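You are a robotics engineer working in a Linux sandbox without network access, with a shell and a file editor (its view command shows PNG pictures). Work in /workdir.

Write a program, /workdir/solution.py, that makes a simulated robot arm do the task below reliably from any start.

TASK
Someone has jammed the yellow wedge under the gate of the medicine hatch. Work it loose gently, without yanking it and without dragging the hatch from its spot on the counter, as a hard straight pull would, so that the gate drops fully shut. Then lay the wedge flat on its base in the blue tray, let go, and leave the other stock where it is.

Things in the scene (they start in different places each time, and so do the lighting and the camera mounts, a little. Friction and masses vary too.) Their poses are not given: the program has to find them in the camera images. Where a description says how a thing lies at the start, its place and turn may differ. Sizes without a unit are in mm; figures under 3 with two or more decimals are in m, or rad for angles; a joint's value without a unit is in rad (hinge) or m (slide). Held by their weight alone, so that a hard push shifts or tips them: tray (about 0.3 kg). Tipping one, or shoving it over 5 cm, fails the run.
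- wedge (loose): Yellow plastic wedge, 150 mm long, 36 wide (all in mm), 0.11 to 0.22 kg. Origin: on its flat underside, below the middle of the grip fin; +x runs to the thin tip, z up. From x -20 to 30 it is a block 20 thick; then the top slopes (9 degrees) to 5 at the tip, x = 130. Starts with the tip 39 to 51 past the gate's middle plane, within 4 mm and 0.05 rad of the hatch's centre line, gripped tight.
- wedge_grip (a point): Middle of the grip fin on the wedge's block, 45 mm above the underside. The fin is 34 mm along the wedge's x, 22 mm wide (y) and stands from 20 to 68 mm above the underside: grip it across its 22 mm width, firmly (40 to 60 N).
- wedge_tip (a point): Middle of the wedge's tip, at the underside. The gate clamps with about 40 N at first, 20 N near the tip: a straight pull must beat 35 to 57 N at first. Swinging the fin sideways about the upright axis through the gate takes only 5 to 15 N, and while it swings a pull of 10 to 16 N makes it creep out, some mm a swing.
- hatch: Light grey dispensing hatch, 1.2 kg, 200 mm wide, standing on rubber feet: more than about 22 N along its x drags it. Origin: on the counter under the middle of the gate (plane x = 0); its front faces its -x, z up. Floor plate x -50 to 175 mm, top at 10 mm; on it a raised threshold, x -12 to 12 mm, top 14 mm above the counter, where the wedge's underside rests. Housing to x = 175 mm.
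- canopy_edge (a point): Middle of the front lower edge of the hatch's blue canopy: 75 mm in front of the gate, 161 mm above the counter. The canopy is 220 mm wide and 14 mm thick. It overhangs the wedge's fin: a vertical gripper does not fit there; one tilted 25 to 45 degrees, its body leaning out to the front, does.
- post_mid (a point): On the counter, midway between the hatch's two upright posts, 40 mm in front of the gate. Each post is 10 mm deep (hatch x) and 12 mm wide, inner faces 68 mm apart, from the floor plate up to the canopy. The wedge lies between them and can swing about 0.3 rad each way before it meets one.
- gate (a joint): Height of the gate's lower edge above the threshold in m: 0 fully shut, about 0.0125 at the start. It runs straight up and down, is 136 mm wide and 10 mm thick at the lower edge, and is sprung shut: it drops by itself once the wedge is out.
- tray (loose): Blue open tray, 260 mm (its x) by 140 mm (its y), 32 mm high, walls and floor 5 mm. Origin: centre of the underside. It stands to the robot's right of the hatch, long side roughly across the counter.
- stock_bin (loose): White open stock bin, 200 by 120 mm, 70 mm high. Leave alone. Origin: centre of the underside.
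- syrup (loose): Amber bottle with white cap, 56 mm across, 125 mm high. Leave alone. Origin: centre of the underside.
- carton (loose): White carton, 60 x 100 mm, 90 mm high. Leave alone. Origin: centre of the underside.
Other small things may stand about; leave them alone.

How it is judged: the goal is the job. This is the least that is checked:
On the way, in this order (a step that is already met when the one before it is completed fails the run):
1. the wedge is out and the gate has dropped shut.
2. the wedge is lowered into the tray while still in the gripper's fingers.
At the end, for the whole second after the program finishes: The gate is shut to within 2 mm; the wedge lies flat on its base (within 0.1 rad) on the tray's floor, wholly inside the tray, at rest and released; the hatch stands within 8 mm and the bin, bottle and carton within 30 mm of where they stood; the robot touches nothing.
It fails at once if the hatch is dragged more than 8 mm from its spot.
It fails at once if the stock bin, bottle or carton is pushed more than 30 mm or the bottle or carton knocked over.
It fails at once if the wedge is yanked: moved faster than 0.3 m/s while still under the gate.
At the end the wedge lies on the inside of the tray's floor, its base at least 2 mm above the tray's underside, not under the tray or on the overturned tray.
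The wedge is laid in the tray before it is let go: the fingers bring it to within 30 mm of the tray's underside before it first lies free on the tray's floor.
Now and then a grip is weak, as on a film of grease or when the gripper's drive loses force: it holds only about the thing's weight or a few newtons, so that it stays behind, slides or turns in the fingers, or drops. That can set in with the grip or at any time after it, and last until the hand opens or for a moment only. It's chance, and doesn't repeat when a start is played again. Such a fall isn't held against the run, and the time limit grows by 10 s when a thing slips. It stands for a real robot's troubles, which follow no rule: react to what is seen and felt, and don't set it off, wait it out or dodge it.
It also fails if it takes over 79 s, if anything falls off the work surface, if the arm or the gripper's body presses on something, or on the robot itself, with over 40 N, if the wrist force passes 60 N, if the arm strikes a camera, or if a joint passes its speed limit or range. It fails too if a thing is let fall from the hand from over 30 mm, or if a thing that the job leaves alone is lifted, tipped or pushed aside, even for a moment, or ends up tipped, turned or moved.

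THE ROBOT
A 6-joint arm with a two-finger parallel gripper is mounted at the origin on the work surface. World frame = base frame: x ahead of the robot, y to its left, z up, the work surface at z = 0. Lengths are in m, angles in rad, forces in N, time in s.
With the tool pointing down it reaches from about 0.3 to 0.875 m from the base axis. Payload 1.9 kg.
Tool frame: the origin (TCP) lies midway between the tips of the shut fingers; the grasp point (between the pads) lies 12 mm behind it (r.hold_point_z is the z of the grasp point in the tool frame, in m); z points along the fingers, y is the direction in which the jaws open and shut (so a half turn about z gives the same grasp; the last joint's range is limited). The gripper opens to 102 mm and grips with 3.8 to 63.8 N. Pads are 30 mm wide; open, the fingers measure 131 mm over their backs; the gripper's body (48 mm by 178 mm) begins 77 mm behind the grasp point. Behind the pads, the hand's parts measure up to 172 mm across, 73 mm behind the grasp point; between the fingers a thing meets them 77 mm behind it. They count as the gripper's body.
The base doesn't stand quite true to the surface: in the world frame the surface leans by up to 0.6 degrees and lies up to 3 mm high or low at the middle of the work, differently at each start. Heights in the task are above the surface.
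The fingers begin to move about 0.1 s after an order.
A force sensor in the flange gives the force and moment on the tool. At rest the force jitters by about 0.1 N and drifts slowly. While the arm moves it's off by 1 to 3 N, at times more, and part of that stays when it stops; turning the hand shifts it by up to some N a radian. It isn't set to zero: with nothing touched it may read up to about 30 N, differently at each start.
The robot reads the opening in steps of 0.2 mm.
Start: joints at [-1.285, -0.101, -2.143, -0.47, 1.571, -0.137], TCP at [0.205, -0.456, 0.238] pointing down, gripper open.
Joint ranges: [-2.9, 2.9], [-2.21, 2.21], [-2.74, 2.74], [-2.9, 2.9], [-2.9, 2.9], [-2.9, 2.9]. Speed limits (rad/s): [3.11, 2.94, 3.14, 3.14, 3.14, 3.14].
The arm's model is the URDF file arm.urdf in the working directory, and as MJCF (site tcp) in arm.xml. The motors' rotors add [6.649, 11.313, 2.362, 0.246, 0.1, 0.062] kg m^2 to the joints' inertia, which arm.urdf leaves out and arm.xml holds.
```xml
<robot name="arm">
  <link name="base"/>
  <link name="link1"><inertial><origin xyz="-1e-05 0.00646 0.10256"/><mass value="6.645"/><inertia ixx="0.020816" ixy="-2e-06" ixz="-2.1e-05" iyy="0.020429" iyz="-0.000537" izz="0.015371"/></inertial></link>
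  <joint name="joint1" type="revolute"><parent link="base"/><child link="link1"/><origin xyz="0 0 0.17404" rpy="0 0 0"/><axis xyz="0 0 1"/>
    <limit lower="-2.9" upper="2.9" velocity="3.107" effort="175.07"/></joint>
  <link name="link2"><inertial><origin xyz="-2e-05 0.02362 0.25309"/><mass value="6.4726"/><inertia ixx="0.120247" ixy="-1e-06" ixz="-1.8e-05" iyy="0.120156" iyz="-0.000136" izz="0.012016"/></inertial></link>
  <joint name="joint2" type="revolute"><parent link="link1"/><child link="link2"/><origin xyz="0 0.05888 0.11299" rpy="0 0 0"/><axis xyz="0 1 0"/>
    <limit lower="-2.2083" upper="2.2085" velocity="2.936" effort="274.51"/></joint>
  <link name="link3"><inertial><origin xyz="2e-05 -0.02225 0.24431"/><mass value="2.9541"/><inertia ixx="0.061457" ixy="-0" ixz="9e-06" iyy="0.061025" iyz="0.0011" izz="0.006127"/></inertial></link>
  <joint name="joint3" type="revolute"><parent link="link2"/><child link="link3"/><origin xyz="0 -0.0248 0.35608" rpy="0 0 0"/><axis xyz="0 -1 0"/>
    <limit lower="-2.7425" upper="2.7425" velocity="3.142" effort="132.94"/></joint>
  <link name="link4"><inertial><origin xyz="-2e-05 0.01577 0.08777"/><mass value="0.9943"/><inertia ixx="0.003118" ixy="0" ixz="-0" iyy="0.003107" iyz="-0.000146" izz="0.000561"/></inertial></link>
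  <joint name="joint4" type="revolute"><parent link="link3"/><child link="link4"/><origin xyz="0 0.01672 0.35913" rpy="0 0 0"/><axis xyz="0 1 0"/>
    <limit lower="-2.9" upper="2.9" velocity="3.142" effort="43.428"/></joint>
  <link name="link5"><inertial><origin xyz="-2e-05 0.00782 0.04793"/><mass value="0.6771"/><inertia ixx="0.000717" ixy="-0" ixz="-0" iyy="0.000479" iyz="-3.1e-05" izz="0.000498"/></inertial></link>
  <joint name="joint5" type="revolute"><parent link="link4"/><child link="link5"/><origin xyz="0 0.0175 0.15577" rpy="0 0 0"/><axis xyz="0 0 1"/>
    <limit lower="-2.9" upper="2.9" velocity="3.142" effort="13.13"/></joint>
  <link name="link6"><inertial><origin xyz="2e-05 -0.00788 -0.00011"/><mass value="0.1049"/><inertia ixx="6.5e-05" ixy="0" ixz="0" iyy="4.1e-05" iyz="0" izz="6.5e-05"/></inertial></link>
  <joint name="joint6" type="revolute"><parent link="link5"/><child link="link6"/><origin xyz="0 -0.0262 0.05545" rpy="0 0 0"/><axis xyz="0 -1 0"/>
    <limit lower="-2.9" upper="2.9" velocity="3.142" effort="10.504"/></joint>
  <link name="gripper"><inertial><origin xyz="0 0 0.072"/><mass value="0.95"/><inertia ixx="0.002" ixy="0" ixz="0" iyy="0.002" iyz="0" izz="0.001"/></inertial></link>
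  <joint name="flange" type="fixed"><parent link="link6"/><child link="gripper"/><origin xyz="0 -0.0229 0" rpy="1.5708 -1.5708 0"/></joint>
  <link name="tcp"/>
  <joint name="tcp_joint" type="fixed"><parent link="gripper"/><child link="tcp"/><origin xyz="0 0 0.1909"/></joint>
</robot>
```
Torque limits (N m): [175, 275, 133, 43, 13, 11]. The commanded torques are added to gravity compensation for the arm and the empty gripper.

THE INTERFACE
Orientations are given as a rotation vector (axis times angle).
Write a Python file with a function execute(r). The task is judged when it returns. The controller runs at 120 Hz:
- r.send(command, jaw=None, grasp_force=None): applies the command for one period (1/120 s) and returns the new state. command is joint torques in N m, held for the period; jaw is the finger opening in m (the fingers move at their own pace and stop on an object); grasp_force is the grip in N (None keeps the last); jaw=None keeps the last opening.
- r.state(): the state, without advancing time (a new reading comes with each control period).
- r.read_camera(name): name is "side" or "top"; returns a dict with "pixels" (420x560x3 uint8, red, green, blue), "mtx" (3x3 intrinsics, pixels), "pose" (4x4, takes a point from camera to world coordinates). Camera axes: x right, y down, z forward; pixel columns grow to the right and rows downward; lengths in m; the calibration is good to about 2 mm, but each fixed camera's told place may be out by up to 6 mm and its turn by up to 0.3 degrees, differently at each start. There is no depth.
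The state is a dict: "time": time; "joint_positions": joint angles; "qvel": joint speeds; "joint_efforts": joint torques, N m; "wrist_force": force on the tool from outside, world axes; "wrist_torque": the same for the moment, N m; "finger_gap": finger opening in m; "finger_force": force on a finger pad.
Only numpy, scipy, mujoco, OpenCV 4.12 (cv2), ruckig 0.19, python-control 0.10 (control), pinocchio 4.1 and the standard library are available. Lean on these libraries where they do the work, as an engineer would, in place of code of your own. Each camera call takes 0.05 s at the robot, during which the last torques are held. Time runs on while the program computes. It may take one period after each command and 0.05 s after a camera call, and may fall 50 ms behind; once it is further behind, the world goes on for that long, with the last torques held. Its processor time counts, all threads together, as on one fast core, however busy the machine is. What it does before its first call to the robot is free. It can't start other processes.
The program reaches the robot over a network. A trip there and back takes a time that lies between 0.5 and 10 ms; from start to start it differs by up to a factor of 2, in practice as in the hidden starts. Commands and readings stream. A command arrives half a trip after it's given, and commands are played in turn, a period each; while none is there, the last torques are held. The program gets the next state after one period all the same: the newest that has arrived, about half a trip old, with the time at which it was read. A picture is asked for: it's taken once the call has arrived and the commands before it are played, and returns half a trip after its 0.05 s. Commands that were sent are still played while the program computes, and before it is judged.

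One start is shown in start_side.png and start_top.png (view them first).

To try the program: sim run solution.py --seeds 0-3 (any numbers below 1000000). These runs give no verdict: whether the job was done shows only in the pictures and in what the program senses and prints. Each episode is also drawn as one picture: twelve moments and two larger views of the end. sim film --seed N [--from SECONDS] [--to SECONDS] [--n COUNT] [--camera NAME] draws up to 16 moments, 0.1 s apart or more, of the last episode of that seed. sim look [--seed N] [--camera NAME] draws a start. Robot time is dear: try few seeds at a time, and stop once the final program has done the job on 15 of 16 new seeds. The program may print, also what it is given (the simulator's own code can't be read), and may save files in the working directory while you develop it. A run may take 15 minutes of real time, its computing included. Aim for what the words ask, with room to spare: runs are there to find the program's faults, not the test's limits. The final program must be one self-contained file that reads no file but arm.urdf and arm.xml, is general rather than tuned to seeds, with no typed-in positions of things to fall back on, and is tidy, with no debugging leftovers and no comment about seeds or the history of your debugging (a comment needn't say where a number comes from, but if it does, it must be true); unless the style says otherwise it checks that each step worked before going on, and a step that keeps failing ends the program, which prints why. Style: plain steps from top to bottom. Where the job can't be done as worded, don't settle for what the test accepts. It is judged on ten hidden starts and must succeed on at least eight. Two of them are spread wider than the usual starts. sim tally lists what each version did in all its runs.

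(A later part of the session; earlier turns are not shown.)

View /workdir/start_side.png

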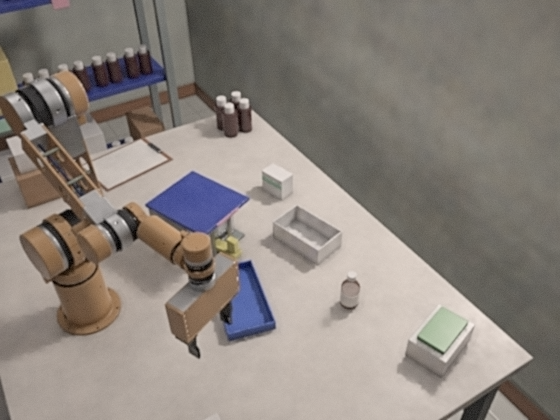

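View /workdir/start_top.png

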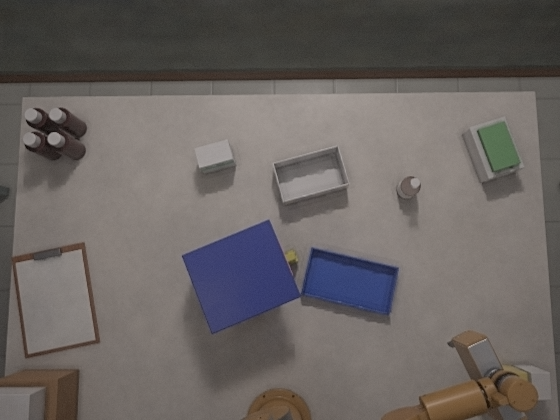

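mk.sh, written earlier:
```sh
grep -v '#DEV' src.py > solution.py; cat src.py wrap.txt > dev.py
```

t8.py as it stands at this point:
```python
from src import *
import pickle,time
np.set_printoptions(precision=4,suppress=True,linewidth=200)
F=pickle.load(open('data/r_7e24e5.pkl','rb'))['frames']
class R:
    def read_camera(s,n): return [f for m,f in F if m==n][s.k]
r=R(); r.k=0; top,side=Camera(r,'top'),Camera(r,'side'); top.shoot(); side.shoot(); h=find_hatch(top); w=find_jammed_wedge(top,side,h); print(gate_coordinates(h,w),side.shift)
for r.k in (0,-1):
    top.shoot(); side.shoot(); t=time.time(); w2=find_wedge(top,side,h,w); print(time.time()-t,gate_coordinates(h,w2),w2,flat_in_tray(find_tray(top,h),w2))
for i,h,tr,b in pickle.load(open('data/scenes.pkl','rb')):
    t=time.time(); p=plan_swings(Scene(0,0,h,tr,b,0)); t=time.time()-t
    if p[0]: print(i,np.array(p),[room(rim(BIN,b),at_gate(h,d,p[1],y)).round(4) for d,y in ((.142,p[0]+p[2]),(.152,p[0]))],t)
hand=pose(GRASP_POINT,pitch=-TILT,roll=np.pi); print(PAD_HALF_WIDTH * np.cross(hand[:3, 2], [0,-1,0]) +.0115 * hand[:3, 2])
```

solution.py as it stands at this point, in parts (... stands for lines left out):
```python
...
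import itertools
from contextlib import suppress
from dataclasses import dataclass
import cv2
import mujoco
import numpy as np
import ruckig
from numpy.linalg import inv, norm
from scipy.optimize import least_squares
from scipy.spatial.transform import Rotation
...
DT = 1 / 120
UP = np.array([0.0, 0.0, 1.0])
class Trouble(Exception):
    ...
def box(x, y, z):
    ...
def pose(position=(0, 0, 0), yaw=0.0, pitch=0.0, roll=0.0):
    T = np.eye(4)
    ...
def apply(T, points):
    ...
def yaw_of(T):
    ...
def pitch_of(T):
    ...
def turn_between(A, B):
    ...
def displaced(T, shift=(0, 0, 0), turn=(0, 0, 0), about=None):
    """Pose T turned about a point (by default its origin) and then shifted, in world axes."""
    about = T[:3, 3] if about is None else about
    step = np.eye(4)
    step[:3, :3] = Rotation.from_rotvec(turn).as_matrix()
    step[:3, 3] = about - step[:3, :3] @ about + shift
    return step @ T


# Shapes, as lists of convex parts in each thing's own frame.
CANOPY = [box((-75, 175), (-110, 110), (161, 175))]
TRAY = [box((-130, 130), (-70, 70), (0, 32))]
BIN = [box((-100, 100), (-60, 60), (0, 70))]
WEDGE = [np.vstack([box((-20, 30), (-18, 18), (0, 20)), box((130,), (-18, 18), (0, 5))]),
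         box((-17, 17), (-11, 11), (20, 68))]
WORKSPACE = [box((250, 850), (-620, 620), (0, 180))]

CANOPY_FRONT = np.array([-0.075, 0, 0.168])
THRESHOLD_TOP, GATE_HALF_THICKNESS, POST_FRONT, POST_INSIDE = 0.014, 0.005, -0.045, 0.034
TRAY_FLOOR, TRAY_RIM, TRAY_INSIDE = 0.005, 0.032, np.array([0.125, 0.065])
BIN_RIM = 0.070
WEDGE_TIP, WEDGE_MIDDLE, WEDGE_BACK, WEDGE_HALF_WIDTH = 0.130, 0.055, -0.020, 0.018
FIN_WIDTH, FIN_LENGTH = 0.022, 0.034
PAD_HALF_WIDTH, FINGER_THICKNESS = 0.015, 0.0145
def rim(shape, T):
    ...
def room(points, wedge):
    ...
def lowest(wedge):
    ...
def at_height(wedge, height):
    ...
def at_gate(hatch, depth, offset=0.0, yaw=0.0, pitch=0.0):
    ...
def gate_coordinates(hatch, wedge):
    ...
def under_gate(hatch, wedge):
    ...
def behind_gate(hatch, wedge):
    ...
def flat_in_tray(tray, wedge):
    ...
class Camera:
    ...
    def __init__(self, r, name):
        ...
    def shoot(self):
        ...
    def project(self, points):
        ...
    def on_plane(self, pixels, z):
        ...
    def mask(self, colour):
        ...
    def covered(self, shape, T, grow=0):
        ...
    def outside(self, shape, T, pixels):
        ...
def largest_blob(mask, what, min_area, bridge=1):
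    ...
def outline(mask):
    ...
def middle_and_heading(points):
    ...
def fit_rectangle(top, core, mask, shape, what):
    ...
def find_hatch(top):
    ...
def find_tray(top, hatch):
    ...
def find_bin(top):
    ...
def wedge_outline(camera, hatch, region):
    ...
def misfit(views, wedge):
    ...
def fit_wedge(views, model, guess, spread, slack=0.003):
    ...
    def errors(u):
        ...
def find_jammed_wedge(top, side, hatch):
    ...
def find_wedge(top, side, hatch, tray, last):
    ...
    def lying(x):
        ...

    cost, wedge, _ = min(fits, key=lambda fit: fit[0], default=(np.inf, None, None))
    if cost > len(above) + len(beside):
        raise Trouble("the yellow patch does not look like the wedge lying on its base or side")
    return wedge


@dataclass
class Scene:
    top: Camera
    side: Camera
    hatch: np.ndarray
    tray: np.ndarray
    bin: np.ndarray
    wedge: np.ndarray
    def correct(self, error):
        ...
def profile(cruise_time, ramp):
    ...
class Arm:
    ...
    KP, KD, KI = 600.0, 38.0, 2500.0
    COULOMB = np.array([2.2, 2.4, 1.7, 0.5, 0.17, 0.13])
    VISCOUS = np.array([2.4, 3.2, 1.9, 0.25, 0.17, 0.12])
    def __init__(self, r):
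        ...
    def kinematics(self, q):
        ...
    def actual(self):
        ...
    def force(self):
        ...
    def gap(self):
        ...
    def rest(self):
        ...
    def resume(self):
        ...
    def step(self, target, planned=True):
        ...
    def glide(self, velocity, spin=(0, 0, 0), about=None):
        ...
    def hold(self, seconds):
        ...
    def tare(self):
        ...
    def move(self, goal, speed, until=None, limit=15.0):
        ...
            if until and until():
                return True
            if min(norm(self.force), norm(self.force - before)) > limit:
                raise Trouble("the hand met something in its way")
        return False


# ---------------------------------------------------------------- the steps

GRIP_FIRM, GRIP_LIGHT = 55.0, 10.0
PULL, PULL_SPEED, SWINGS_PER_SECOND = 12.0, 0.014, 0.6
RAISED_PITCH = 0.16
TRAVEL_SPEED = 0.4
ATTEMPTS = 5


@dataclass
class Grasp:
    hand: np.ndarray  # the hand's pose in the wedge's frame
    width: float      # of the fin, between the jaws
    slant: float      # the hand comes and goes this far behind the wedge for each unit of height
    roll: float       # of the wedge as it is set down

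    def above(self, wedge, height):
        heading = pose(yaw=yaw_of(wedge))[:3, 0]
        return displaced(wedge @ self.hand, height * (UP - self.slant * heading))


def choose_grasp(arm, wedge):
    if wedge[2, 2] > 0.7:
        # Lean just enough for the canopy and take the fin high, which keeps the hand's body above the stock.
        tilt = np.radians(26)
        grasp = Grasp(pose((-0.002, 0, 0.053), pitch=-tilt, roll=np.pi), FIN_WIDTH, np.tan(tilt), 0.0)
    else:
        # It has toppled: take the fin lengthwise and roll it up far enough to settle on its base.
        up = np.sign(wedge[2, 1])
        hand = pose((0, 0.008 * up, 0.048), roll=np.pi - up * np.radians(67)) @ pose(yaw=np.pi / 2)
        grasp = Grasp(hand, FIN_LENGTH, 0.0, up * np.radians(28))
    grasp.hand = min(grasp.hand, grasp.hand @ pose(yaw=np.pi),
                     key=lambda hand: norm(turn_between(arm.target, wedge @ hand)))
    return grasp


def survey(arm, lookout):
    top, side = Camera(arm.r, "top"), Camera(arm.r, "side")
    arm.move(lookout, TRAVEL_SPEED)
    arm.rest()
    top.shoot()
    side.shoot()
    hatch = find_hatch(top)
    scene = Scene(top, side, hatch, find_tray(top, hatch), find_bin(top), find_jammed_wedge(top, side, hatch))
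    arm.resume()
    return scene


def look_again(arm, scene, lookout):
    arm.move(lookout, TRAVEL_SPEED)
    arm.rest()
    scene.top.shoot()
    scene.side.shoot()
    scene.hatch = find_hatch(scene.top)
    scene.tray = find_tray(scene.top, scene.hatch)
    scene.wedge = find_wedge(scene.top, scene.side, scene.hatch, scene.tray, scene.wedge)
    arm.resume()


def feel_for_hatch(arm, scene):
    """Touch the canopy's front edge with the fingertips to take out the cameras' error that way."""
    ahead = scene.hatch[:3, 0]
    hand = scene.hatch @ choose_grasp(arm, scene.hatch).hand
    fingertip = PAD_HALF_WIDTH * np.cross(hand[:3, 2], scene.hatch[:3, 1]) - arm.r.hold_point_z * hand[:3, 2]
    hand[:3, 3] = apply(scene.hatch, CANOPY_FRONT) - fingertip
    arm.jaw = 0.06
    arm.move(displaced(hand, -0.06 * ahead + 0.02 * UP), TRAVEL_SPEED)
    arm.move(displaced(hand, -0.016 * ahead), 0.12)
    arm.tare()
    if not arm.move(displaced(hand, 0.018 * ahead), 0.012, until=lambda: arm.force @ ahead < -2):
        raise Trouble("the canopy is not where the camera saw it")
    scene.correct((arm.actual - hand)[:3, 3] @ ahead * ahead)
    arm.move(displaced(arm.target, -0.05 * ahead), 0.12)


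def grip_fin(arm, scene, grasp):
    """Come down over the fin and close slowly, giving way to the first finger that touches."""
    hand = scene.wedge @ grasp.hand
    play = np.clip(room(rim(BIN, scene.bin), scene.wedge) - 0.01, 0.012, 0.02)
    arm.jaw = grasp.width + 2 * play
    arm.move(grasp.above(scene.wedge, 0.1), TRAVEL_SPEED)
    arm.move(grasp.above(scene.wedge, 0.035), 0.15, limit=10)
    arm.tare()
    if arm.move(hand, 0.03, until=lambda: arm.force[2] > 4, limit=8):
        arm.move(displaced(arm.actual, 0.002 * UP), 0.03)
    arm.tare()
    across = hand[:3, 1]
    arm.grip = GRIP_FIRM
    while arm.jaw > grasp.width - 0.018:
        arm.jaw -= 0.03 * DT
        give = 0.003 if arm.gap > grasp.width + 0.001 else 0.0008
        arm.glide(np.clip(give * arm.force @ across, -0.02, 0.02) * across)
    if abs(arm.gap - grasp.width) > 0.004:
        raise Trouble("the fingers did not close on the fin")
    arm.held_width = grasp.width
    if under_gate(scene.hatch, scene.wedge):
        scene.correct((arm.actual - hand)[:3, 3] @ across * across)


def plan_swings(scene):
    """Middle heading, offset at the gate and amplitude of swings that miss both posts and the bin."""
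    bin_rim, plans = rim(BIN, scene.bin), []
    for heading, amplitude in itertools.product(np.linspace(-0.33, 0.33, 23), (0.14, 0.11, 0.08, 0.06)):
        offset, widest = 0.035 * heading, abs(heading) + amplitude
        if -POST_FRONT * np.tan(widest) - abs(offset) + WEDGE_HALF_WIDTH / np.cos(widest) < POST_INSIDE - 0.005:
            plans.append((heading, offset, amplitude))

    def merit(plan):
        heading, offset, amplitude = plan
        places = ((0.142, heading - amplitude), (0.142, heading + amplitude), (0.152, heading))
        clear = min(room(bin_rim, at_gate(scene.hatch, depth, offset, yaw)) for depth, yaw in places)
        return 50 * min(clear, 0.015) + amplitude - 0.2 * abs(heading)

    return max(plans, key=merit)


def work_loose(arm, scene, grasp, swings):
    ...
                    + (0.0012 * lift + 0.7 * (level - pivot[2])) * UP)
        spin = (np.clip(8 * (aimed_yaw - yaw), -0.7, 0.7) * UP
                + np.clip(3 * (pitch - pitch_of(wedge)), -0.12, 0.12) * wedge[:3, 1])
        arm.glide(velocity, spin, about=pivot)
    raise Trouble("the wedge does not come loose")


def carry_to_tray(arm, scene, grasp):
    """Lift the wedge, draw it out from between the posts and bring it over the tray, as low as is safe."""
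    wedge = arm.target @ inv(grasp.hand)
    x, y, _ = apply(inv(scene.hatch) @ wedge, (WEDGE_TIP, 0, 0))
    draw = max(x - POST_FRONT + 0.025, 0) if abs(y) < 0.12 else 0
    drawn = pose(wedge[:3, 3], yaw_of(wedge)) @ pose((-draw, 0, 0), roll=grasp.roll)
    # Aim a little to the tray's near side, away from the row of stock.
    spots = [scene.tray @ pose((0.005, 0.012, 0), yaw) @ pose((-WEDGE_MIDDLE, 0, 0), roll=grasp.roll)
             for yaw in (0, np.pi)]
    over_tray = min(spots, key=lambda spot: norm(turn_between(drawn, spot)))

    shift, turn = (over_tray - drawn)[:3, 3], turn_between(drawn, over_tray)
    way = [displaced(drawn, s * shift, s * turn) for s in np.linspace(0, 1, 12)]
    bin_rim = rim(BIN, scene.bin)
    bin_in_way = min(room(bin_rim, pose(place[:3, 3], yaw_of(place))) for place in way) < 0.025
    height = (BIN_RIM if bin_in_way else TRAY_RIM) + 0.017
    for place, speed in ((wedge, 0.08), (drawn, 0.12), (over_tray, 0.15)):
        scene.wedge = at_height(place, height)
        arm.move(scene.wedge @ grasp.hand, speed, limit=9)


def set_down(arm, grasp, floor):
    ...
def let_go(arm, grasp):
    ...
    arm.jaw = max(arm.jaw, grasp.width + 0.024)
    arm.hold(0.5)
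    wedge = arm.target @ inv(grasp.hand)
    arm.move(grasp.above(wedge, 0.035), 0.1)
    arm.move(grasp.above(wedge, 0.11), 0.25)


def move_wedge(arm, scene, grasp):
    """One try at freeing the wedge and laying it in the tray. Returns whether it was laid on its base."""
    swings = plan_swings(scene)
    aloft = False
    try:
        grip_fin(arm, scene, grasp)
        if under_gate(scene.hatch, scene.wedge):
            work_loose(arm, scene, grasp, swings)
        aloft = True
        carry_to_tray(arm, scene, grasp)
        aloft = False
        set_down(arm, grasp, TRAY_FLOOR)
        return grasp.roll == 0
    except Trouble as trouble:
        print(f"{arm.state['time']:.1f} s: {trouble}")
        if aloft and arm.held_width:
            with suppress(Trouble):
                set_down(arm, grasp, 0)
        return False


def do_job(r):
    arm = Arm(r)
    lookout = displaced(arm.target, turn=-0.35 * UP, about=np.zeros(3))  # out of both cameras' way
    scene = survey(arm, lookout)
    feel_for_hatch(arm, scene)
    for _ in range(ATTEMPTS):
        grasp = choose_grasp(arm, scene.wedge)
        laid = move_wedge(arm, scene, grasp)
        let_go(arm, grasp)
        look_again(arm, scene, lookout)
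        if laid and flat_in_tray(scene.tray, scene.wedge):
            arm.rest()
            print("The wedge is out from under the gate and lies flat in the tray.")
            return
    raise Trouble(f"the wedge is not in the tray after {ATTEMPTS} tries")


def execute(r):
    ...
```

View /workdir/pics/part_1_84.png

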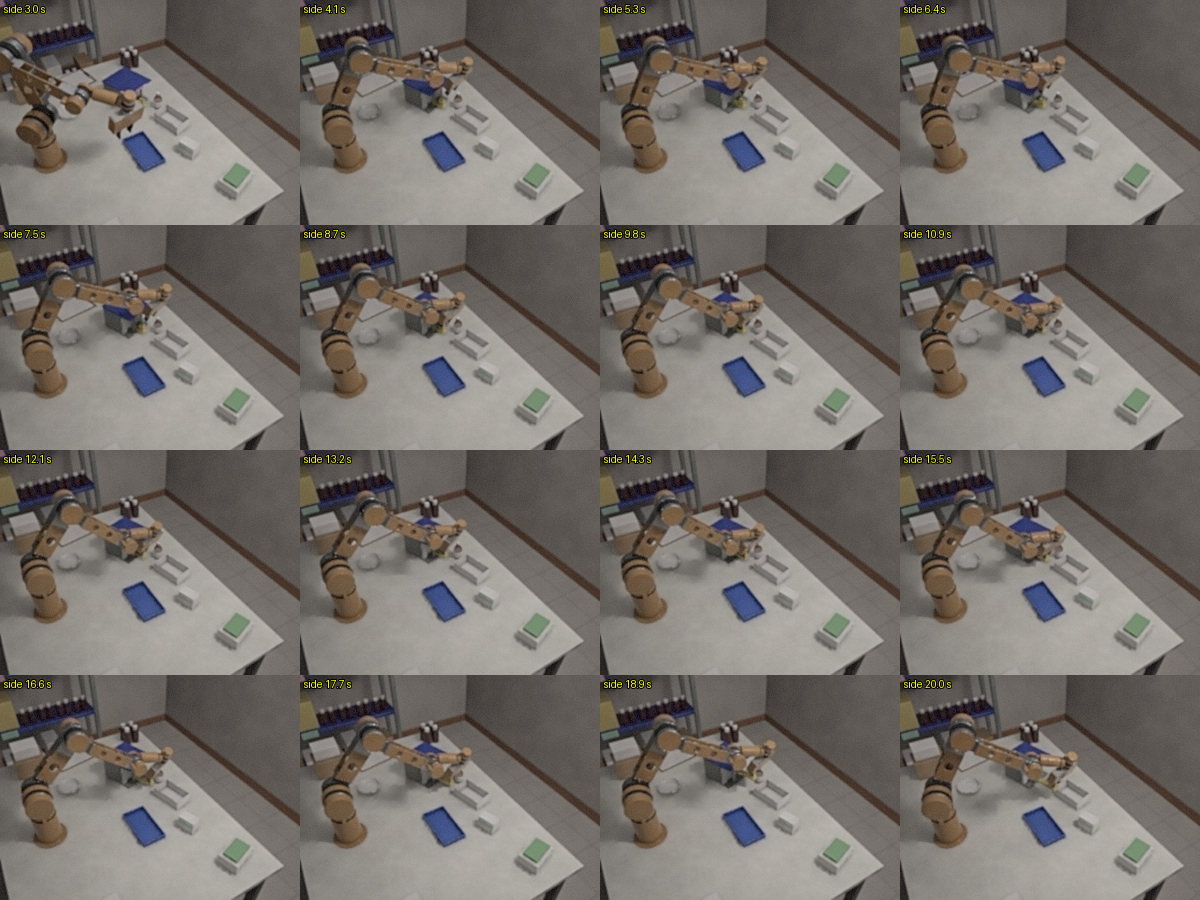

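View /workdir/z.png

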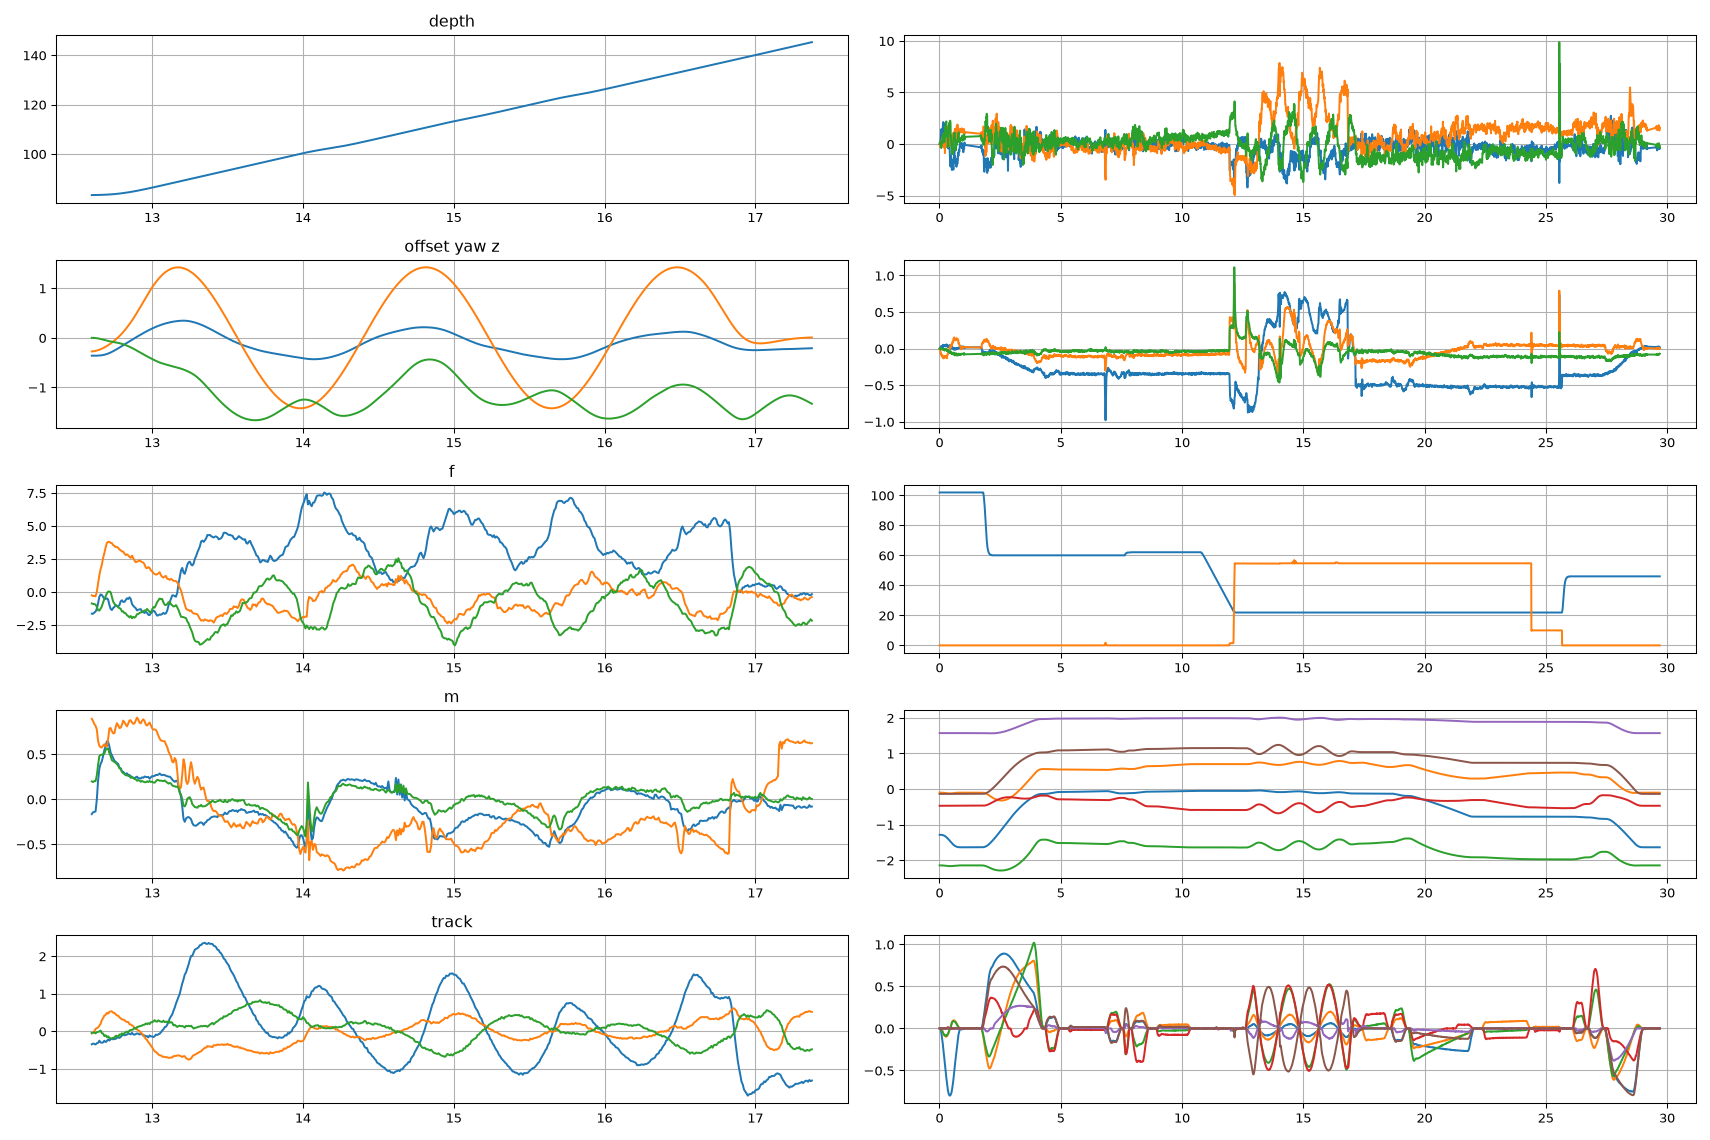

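```bash
cd /workdir; python - <<'E'
s=open('src.py').read()
def cut(a,b,new):
    global s
    i=s.index(a); j=s.index(b,i); s=s[:i]+new+s[j:]
def rep(a,b):
    global s
    assert a in s,a
    s=s.replace(a,b)
rep("WORKSPACE = [","HAND_BODY = np.linspace(box((-24, 24), (-89, 89), (-77,)), box((-24, 24), (-89, 89), (-180,)), 20).reshape(-1, 3)\nWORKSPACE = [")
cut('# ---------------------------------------------------------------- the steps','@dataclass\nclass Grasp','''# ---------------------------------------------------------------- planning

RAISED_PITCH = 0.16
# A hand that leans little and takes the fin high keeps its body above the stock.
TILTS = np.radians([26, 29, 32, 35, 38, 41, 44])


@dataclass
class Route:
    """The wedge's way out from under the gate, in the terms of at_gate()."""
    heading: float = 0.0
    amplitude: float = 0.14
    over_rim_at: float = np.inf  # depth from which its back end has to be raised over the tray's rim

    @property
    def free_depth(self):
        return WEDGE_TIP + GATE_HALF_THICKNESS + WEDGE_HALF_WIDTH * abs(self.heading)

    def line(self, depth):
        """Offset, middle yaw and pitch. The wedge turns in gradually, its axis midway between the posts."""
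        turned = max(11 * (depth - 0.075), 0)
        yaw = np.clip(self.heading, -turned, turned)
        return 0.038 * np.tan(yaw), yaw, RAISED_PITCH * np.clip((depth - self.over_rim_at) / 0.02 + 1, 0, 1)

    def misses_posts(self):
        offset, yaw, _ = np.abs(self.line(self.free_depth))
        yaw += self.amplitude
        return -POST_FRONT * np.tan(yaw) - offset + WEDGE_HALF_WIDTH / np.cos(yaw) < POST_INSIDE - 0.005

    def extremes(self, hatch, start, count):
        """Depths and poses at both ends of the swings from depth `start` on, and at the finish."""
        swinging = itertools.product(np.linspace(start, self.free_depth + 0.003, count), (-1, 1))
        for depth, end in (*swinging, (self.free_depth + 0.013, 0)):
            offset, yaw, pitch = self.line(depth)
            yield depth, at_gate(hatch, depth, offset, yaw + end * self.amplitude, pitch)


def plan_route(scene):
    """Swings that miss the posts and the bin, lean away from the row of stock and are otherwise wide."""
    start = gate_coordinates(scene.hatch, scene.wedge)[0]
    bin_rim, tray_rim = rim(BIN, scene.bin), rim(TRAY, scene.tray)

    def merit(route):
        places = [place for _, place in route.extremes(scene.hatch, start, 4)]
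        to_bin = min(room(bin_rim, place) for place in places)
        to_row = bin_rim[:, 0].min() - max(place[0, 3] for place in places)
        return 50 * min(to_bin, 0.012) + 4 * min(to_row, 0.08) + route.amplitude - route.heading ** 2

    routes = itertools.starmap(Route, itertools.product(np.linspace(-0.48, 0.48, 25), (0.14, 0.11, 0.08, 0.06)))
    route = max(filter(Route.misses_posts, routes), key=merit)
    near_tray = [depth for depth, place in route.extremes(scene.hatch, start, 20) if room(tray_rim, place) < 0.008]
    route.over_rim_at = min(near_tray, default=np.inf)
    return route


''')
cut('def choose_grasp','def survey','''def across_fin(tilt):
    return Grasp(pose((-0.002, 0, 0.053), pitch=-tilt, roll=np.pi), FIN_WIDTH, np.tan(tilt), 0.0)


def along_fin(up):
    """For a wedge that has toppled, its +y or -y side up: rolls it up far enough to settle on its base."""
    hand = pose((0, 0.008 * up, 0.048), roll=np.pi - up * np.radians(67)) @ pose(yaw=np.pi / 2)
    return Grasp(hand, FIN_LENGTH, 0.0, up * np.radians(28))


def canopy_room(hatch, hand):
    points, canopy = apply(inv(hatch) @ hand, HAND_BODY), CANOPY[0]
    return np.maximum(canopy.min(0) - points, points - canopy.max(0)).max(1).min()


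def nearer_way_round(arm, hand):
    """Of the two hand poses that give the same grasp, the one that takes less turning."""
    return min(hand, hand @ pose(yaw=np.pi), key=lambda T: norm(turn_between(arm.target, T)))


def plan_try(arm, scene):
    """The route out from under the gate (None if the wedge is out) and a grasp that fits all along it."""
    route, places = None, [scene.wedge]
    if under_gate(scene.hatch, scene.wedge):
        route = plan_route(scene)
        start = gate_coordinates(scene.hatch, scene.wedge)[0]
        places += [place for _, place in route.extremes(scene.hatch, start, 12)]
    if scene.wedge[2, 2] > 0.7:
        grasp = max(map(across_fin, TILTS),
                    key=lambda g: min(0.012, *(canopy_room(scene.hatch, place @ g.hand) for place in places)))
    else:
        grasp = along_fin(np.sign(scene.wedge[2, 1]))
    grasp.hand = inv(scene.wedge) @ nearer_way_round(arm, scene.wedge @ grasp.hand)
    print('plan', route and np.round([route.heading, route.amplitude, route.over_rim_at], 3), round(np.degrees(np.arctan(grasp.slant))), np.round(gate_coordinates(scene.hatch, scene.wedge), 4))  #DEV
    return route, grasp


# ---------------------------------------------------------------- the steps

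GRIP_FIRM, GRIP_LIGHT = 55.0, 10.0
PULL, PULL_SPEED, SWINGS_PER_SECOND = 12.0, 0.014, 0.6
TRAVEL_SPEED = 0.4
ATTEMPTS = 5


''')
rep("hand = scene.hatch @ choose_grasp(arm, scene.hatch).hand","hand = nearer_way_round(arm, scene.hatch @ across_fin(TILTS[0]).hand)")
cut('def plan_swings','def carry_to_tray','''def work_loose(arm, scene, grasp, route):
    """Swing the wedge about the gate under a light pull, until it comes freely without swinging."""
    level = apply(scene.wedge, (gate_coordinates(scene.hatch, scene.wedge)[0], 0, 0))[2]
    vigour = unresisted = 0.0
    for t in np.arange(0, 30, DT):
        wedge = scene.wedge = arm.target @ inv(grasp.hand)
        depth, offset, yaw = gate_coordinates(scene.hatch, wedge)
        resistance, side_force, lift = arm.force @ wedge[:3, :3]
        unresisted = 0.0 if depth < route.free_depth or resistance > 6 else unresisted + DT
        if unresisted > 0.75:
            print('out', round(depth, 4), arm.state['time'])  #DEV
            return
        if depth > route.free_depth + 0.025:
            raise Trouble("the fingers slid along the fin")
        if norm(arm.force) > 18:
            raise Trouble("the wedge or the hand has caught on something")

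        vigour = np.clip(vigour + (-DT if unresisted else DT) / 0.3, 0, 1)
        aimed_offset, aimed_yaw, aimed_pitch = route.line(depth)
        aimed_yaw += vigour * route.amplitude * np.sin(2 * np.pi * SWINGS_PER_SECOND * t)
        pull_speed = np.clip(0.002 * (PULL * min(t / 0.5, 1) - resistance), -PULL_SPEED, PULL_SPEED)
        if depth > route.over_rim_at and pitch_of(wedge) < 0.85 * RAISED_PITCH:
            pull_speed = min(pull_speed, 0)

        # Sideways and upwards, give way to the force but keep returning to the route.
        pivot = apply(wedge, (depth, 0, 0))
        velocity = (-pull_speed * wedge[:3, 0]
                    + (0.0006 * side_force + 2 * (aimed_offset - offset)) * scene.hatch[:3, 1]
                    + (0.0012 * lift + 0.7 * (level - pivot[2])) * UP)
        spin = (np.clip(8 * (aimed_yaw - yaw), -0.7, 0.7) * UP
                + np.clip(4 * (aimed_pitch - pitch_of(wedge)), -0.12, 0.12) * wedge[:3, 1])
        arm.r.extra.append(np.r_[arm.state['time'], depth, offset, yaw, wedge[2, 3], resistance, side_force, lift, arm.state['wrist_torque'] @ wedge[:3, :3], arm.gap, arm.state['finger_force'], (arm.actual - arm.target)[:3, 3] @ wedge[:3, :3]])  #DEV
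        arm.glide(velocity, spin, about=pivot)
    raise Trouble("the wedge does not come loose")


''')
cut('def move_wedge','    aloft = False\n    try','''def move_wedge(arm, scene, route, grasp):
    """One try at freeing the wedge and laying it in the tray. Returns whether it was laid on its base."""
''')
rep('''        if under_gate(scene.hatch, scene.wedge):
            work_loose(arm, scene, grasp, swings)''','''        if route:
            work_loose(arm, scene, grasp, route)''')
rep('''        grasp = choose_grasp(arm, scene.wedge)
        laid = move_wedge(arm, scene, grasp)
''','''        arm.rest()
        route, grasp = plan_try(arm, scene)
        arm.resume()
        laid = move_wedge(arm, scene, route, grasp)
''')
open('src.py','w').write(s)
E
sh mk.sh; cat > t10.py <<'E'
import src; from src import *
import pickle,time,io,contextlib
class A: target=pose(roll=np.pi)
for i,h,tr,b in pickle.load(open('data/scenes.pkl','rb')):
    sc=Scene(0,0,h,tr,b,at_gate(h,.08)); t=time.time()
    with contextlib.redirect_stdout(io.StringIO()): r,g=plan_try(A,sc)
    t=time.time()-t; P=[p for _,p in r.extremes(h,.08,15)]
    if r.heading or g.slant>.5 or r.over_rim_at<1: print(i,'%.2f %.2f %.3f tilt %.0f bin %.3f canopy %.3f t %.2f'%(r.heading,r.amplitude,r.over_rim_at,np.degrees(np.arctan(g.slant)),min(room(rim(BIN,b),p) for p in P),min(canopy_room(h,p@g.hand) for p in P),t),h[:2,3].round(2))
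E
python t10.py
```

```text
12 0.00 0.14 inf tilt 29 bin 0.127 canopy 0.013 t 0.09 [0.5  0.28]
13 -0.12 0.14 inf tilt 35 bin 0.082 canopy 0.014 t 0.09 [0.55 0.24]
14 -0.20 0.14 inf tilt 35 bin 0.048 canopy 0.013 t 0.08 [0.66 0.2 ]
15 0.00 0.14 inf tilt 29 bin 0.189 canopy 0.013 t 0.09 [0.47 0.21]
16 0.00 0.14 inf tilt 29 bin 0.101 canopy 0.013 t 0.09 [0.56 0.03]
17 0.00 0.14 inf tilt 29 bin 0.110 canopy 0.013 t 0.09 [0.5 0.2]
18 0.00 0.14 inf tilt 29 bin 0.155 canopy 0.013 t 0.09 [0.48 0.25]
19 0.00 0.14 inf tilt 29 bin 0.174 canopy 0.013 t 0.08 [0.48 0.12]
20 0.00 0.14 inf tilt 29 bin 0.112 canopy 0.013 t 0.09 [0.5 0.2]
21 -0.04 0.14 inf tilt 32 bin 0.066 canopy 0.013 t 0.09 [0.56 0.17]
22 0.00 0.14 inf tilt 29 bin 0.137 canopy 0.013 t 0.10 [ 0.45 -0.01]
23 -0.04 0.14 inf tilt 32 bin 0.110 canopy 0.013 t 0.08 [0.62 0.27]
24 -0.16 0.14 inf tilt 35 bin 0.022 canopy 0.013 t 0.08 [0.57 0.14]
25 0.00 0.14 0.138 tilt 29 bin 0.080 canopy 0.013 t 0.08 [ 0.54 -0.05]
26 0.00 0.14 inf tilt 29 bin 0.105 canopy 0.013 t 0.09 [ 0.47 -0.01]
27 0.00 0.14 0.132 tilt 29 bin 0.107 canopy 0.013 t 0.08 [0.52 0.07]
28 -0.04 0.14 inf tilt 32 bin 0.075 canopy 0.013 t 0.09 [0.62 0.29]
29 0.00 0.14 inf tilt 29 bin 0.142 canopy 0.013 t 0.08 [0.5  0.04]
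30 0.00 0.14 inf tilt 29 bin 0.068 canopy 0.013 t 0.08 [0.47 0.18]
31 -0.08 0.14 inf tilt 35 bin 0.053 canopy 0.015 t 0.09 [0.57 0.05]
32 0.00 0.14 inf tilt 29 bin 0.216 canopy 0.013 t 0.08 [0.43 0.18]
33 -0.08 0.14 inf tilt 35 bin 0.079 canopy 0.015 t 0.08 [0.58 0.22]
34 0.00 0.14 inf tilt 29 bin 0.093 canopy 0.013 t 0.09 [0.47 0.17]
35 -0.20 0.14 inf tilt 35 bin 0.014 canopy 0.013 t 0.09 [0.51 0.05]
36 0.00 0.14 inf tilt 29 bin 0.161 canopy 0.013 t 0.08 [0.45 0.22]
37 -0.28 0.06 inf tilt 32 bin 0.013 canopy 0.015 t 0.08 [0.58 0.12]
38 -0.20 0.14 inf tilt 35 bin 0.035 canopy 0.013 t 0.09 [0.58 0.04]
39 0.00 0.14 inf tilt 29 bin 0.060 canopy 0.013 t 0.09 [0.52 0.12]
40 0.00 0.14 inf tilt 29 bin 0.090 canopy 0.013 t 0.09 [0.49 0.15]
41 -0.32 0.08 inf tilt 35 bin 0.013 canopy 0.014 t 0.09 [0.65 0.1 ]
42 -0.20 0.14 inf tilt 35 bin 0.085 canopy 0.013 t 0.08 [0.6  0.26]
43 0.00 0.14 0.123 tilt 29 bin 0.065 canopy 0.013 t 0.08 [ 0.52 -0.03]
44 0.00 0.14 inf tilt 29 bin 0.062 canopy 0.013 t 0.09 [0.47 0.11]
45 -0.20 0.14 0.152 tilt 35 bin 0.031 canopy 0.013 t 0.09 [0.57 0.06]
46 -0.16 0.14 inf tilt 35 bin 0.049 canopy 0.013 t 0.09 [0.6  0.18]
47 0.00 0.14 inf tilt 29 bin 0.074 canopy 0.013 t 0.09 [0.54 0.12]
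48 -0.20 0.14 inf tilt 35 bin 0.046 canopy 0.013 t 0.09 [0.6  0.04]
49 0.00 0.14 inf tilt 29 bin 0.156 canopy 0.013 t 0.09 [0.39 0.2 ]
50 -0.48 0.06 0.133 tilt 35 bin 0.015 canopy 0.013 t 0.10 [0.59 0.11]
51 0.00 0.14 inf tilt 29 bin 0.101 canopy 0.013 t 0.09 [0.5  0.13]
52 -0.04 0.14 inf tilt 32 bin 0.050 canopy 0.013 t 0.08 [0.62 0.12]
53 -0.16 0.14 inf tilt 35 bin 0.093 canopy 0.013 t 0.09 [0.56 0.25]
54 -0.20 0.14 inf tilt 35 bin 0.031 canopy 0.013 t 0.08 [0.51 0.1 ]
55 0.00 0.14 inf tilt 29 bin 0.104 canopy 0.013 t 0.09 [0.54 0.15]
56 -0.28 0.14 inf tilt 35 bin 0.014 canopy 0.012 t 0.09 [0.62 0.06]
57 0.00 0.14 inf tilt 29 bin 0.192 canopy 0.013 t 0.09 [0.41 0.19]
58 -0.08 0.14 inf tilt 35 bin 0.100 canopy 0.015 t 0.09 [0.56 0.26]
59 0.00 0.14 inf tilt 29 bin 0.075 canopy 0.013 t 0.08 [0.62 0.09]
60 0.00 0.14 inf tilt 29 bin 0.038 canopy 0.013 t 0.09 [ 0.49 -0.03]
61 -0.08 0.14 inf tilt 35 bin 0.143 canopy 0.015 t 0.09 [0.52 0.3 ]
62 0.00 0.14 0.126 tilt 29 bin 0.083 canopy 0.013 t 0.09 [0.48 0.1 ]
63 -0.12 0.14 inf tilt 35 bin 0.067 canopy 0.014 t 0.09 [0.58 0.23]
64 -0.12 0.14 inf tilt 35 bin 0.019 canopy 0.014 t 0.08 [0.64 0.04]
65 0.00 0.14 inf tilt 29 bin 0.135 canopy 0.013 t 0.09 [0.51 0.27]
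66 -0.16 0.14 inf tilt 35 bin 0.104 canopy 0.013 t 0.09 [0.61 0.27]
67 0.00 0.14 inf tilt 29 bin 0.135 canopy 0.013 t 0.09 [0.43 0.19]
68 0.00 0.14 inf tilt 29 bin 0.083 canopy 0.013 t 0.09 [0.51 0.19]
69 0.00 0.14 inf tilt 29 bin 0.074 canopy 0.013 t 0.08 [0.52 0.2 ]
70 0.00 0.14 inf tilt 29 bin 0.057 canopy 0.013 t 0.09 [0.45 0.07]
71 0.00 0.14 inf tilt 29 bin 0.097 canopy 0.013 t 0.09 [0.45 0.16]
72 0.00 0.14 inf tilt 29 bin 0.123 canopy 0.013 t 0.09 [0.5  0.02]
73 0.00 0.14 inf tilt 29 bin 0.099 canopy 0.013 t 0.08 [0.47 0.07]
74 0.00 0.14 inf tilt 29 bin 0.147 canopy 0.013 t 0.09 [0.43 0.27]
75 -0.20 0.14 inf tilt 35 bin 0.039 canopy 0.013 t 0.09 [0.53 0.  ]
76 -0.20 0.14 inf tilt 35 bin 0.156 canopy 0.013 t 0.09 [0.54 0.35]
77 0.00 0.14 inf tilt 29 bin 0.157 canopy 0.013 t 0.11 [0.42 0.21]
78 -0.20 0.14 inf tilt 35 bin 0.018 canopy 0.013 t 0.08 [0.6  0.18]
79 0.00 0.14 inf tilt 29 bin 0.056 canopy 0.013 t 0.08 [0.52 0.18]
80 -0.20 0.14 inf tilt 35 bin 0.017 canopy 0.013 t 0.08 [0.62 0.05]
81 0.00 0.14 inf tilt 29 bin 0.059 canopy 0.013 t 0.09 [ 0.56 -0.  ]
82 -0.16 0.14 inf tilt 35 bin 0.110 canopy 0.013 t 0.10 [0.49 0.26]
83 -0.12 0.14 inf tilt 35 bin 0.053 canopy 0.014 t 0.08 [0.54 0.14]
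84 -0.20 0.14 inf tilt 35 bin 0.044 canopy 0.013 t 0.08 [0.66 0.23]
85 0.00 0.14 inf tilt 29 bin 0.061 canopy 0.013 t 0.07 [0.53 0.11]
86 0.00 0.14 inf tilt 29 bin 0.119 canopy 0.013 t 0.08 [0.46 0.04]
87 -0.16 0.14 inf tilt 35 bin 0.079 canopy 0.013 t 0.08 [0.57 0.22]
88 0.00 0.14 inf tilt 29 bin 0.159 canopy 0.013 t 0.08 [0.47 0.3 ]
89 0.00 0.14 inf tilt 29 bin 0.191 canopy 0.013 t 0.08 [0.43 0.09]
90 -0.16 0.14 inf tilt 35 bin 0.048 canopy 0.013 t 0.08 [0.57 0.3 ]
91 -0.12 0.14 inf tilt 35 bin 0.022 canopy 0.014 t 0.08 [0.6  0.16]
92 -0.12 0.14 inf tilt 35 bin 0.017 canopy 0.014 t 0.05 [0.61 0.12]
93 -0.16 0.14 inf tilt 35 bin 0.027 canopy 0.013 t 0.05 [0.6  0.23]
94 0.00 0.14 inf tilt 29 bin 0.097 canopy 0.013 t 0.06 [0.57 0.28]
95 0.00 0.14 inf tilt 29 bin 0.139 canopy 0.013 t 0.06 [0.45 0.16]
96 0.00 0.14 0.111 tilt 29 bin 0.165 canopy 0.013 t 0.07 [0.4  0.13]
97 -0.48 0.06 inf tilt 32 bin 0.009 canopy 0.012 t 0.06 [0.61 0.11]
98 0.00 0.14 inf tilt 29 bin 0.110 canopy 0.013 t 0.06 [0.44 0.21]
99 0.00 0.14 inf tilt 29 bin 0.064 canopy 0.013 t 0.05 [0.52 0.13]
100 0.00 0.14 inf tilt 29 bin 0.127 canopy 0.013 t 0.05 [0.56 0.07]
101 0.00 0.14 inf tilt 29 bin 0.079 canopy 0.013 t 0.05 [0.5  0.13]
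102 0.00 0.14 inf tilt 29 bin 0.119 canopy 0.013 t 0.06 [0.45 0.28]
103 0.00 0.14 0.138 tilt 29 bin 0.049 canopy 0.013 t 0.07 [0.52 0.07]
104 -0.08 0.14 inf tilt 35 bin 0.056 canopy 0.015 t 0.06 [0.63 0.25]
105 -0.12 0.14 inf tilt 35 bin 0.105 canopy 0.014 t 0.10 [0.56 0.23]
106 -0.16 0.14 inf tilt 35 bin 0.046 canopy 0.013 t 0.06 [0.52 0.18]
107 0.00 0.14 inf tilt 29 bin 0.134 canopy 0.013 t 0.08 [0.44 0.14]
108 -0.12 0.14 inf tilt 35 bin 0.023 canopy 0.014 t 0.10 [0.6  0.12]
109 0.00 0.14 inf tilt 29 bin 0.092 canopy 0.013 t 0.10 [0.46 0.13]
110 0.00 0.14 inf tilt 29 bin 0.094 canopy 0.013 t 0.10 [0.47 0.02]
111 0.00 0.14 inf tilt 29 bin 0.043 canopy 0.013 t 0.06 [0.54 0.02]
112 0.00 0.14 inf tilt 29 bin 0.184 canopy 0.013 t 0.05 [0.5  0.21]
113 0.00 0.14 0.148 tilt 29 bin 0.057 canopy 0.013 t 0.05 [ 0.49 -0.01]
114 -0.20 0.14 inf tilt 35 bin 0.051 canopy 0.013 t 0.05 [0.59 0.05]
115 0.00 0.14 inf tilt 29 bin 0.106 canopy 0.013 t 0.06 [0.47 0.16]
116 0.00 0.14 inf tilt 29 bin 0.169 canopy 0.013 t 0.05 [0.5  0.26]
117 0.00 0.14 inf tilt 29 bin 0.137 canopy 0.013 t 0.05 [ 0.5  -0.03]
118 -0.08 0.14 inf tilt 35 bin 0.049 canopy 0.015 t 0.07 [0.61 0.16]
119 0.00 0.14 inf tilt 29 bin 0.179 canopy 0.013 t 0.06 [0.46 0.09]
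120 0.00 0.14 inf tilt 29 bin 0.097 canopy 0.013 t 0.06 [0.44 0.18]
121 0.00 0.14 inf tilt 29 bin 0.068 canopy 0.013 t 0.09 [0.52 0.08]
122 0.00 0.14 inf tilt 29 bin 0.084 canopy 0.013 t 0.10 [0.55 0.05]
123 0.00 0.14 inf tilt 29 bin 0.109 canopy 0.013 t 0.06 [0.62 0.17]
124 -0.20 0.14 inf tilt 35 bin 0.039 canopy 0.013 t 0.08 [0.64 0.24]
125 -0.08 0.14 inf tilt 35 bin 0.067 canopy 0.015 t 0.14 [0.64 0.21]
126 -0.16 0.14 0.128 tilt 35 bin 0.048 canopy 0.013 t 0.14 [0.52 0.17]
127 -0.12 0.14 inf tilt 35 bin 0.053 canopy 0.014 t 0.08 [0.5  0.19]
128 -0.16 0.14 0.151 tilt 35 bin 0.032 canopy 0.013 t 0.05 [0.6  0.03]
129 0.00 0.14 inf tilt 29 bin 0.073 canopy 0.013 t 0.12 [0.44 0.04]
130 0.00 0.14 inf tilt 29 bin 0.148 canopy 0.013 t 0.14 [0.58 0.03]
131 0.00 0.14 inf tilt 29 bin 0.184 canopy 0.013 t 0.14 [0.58 0.03]
```

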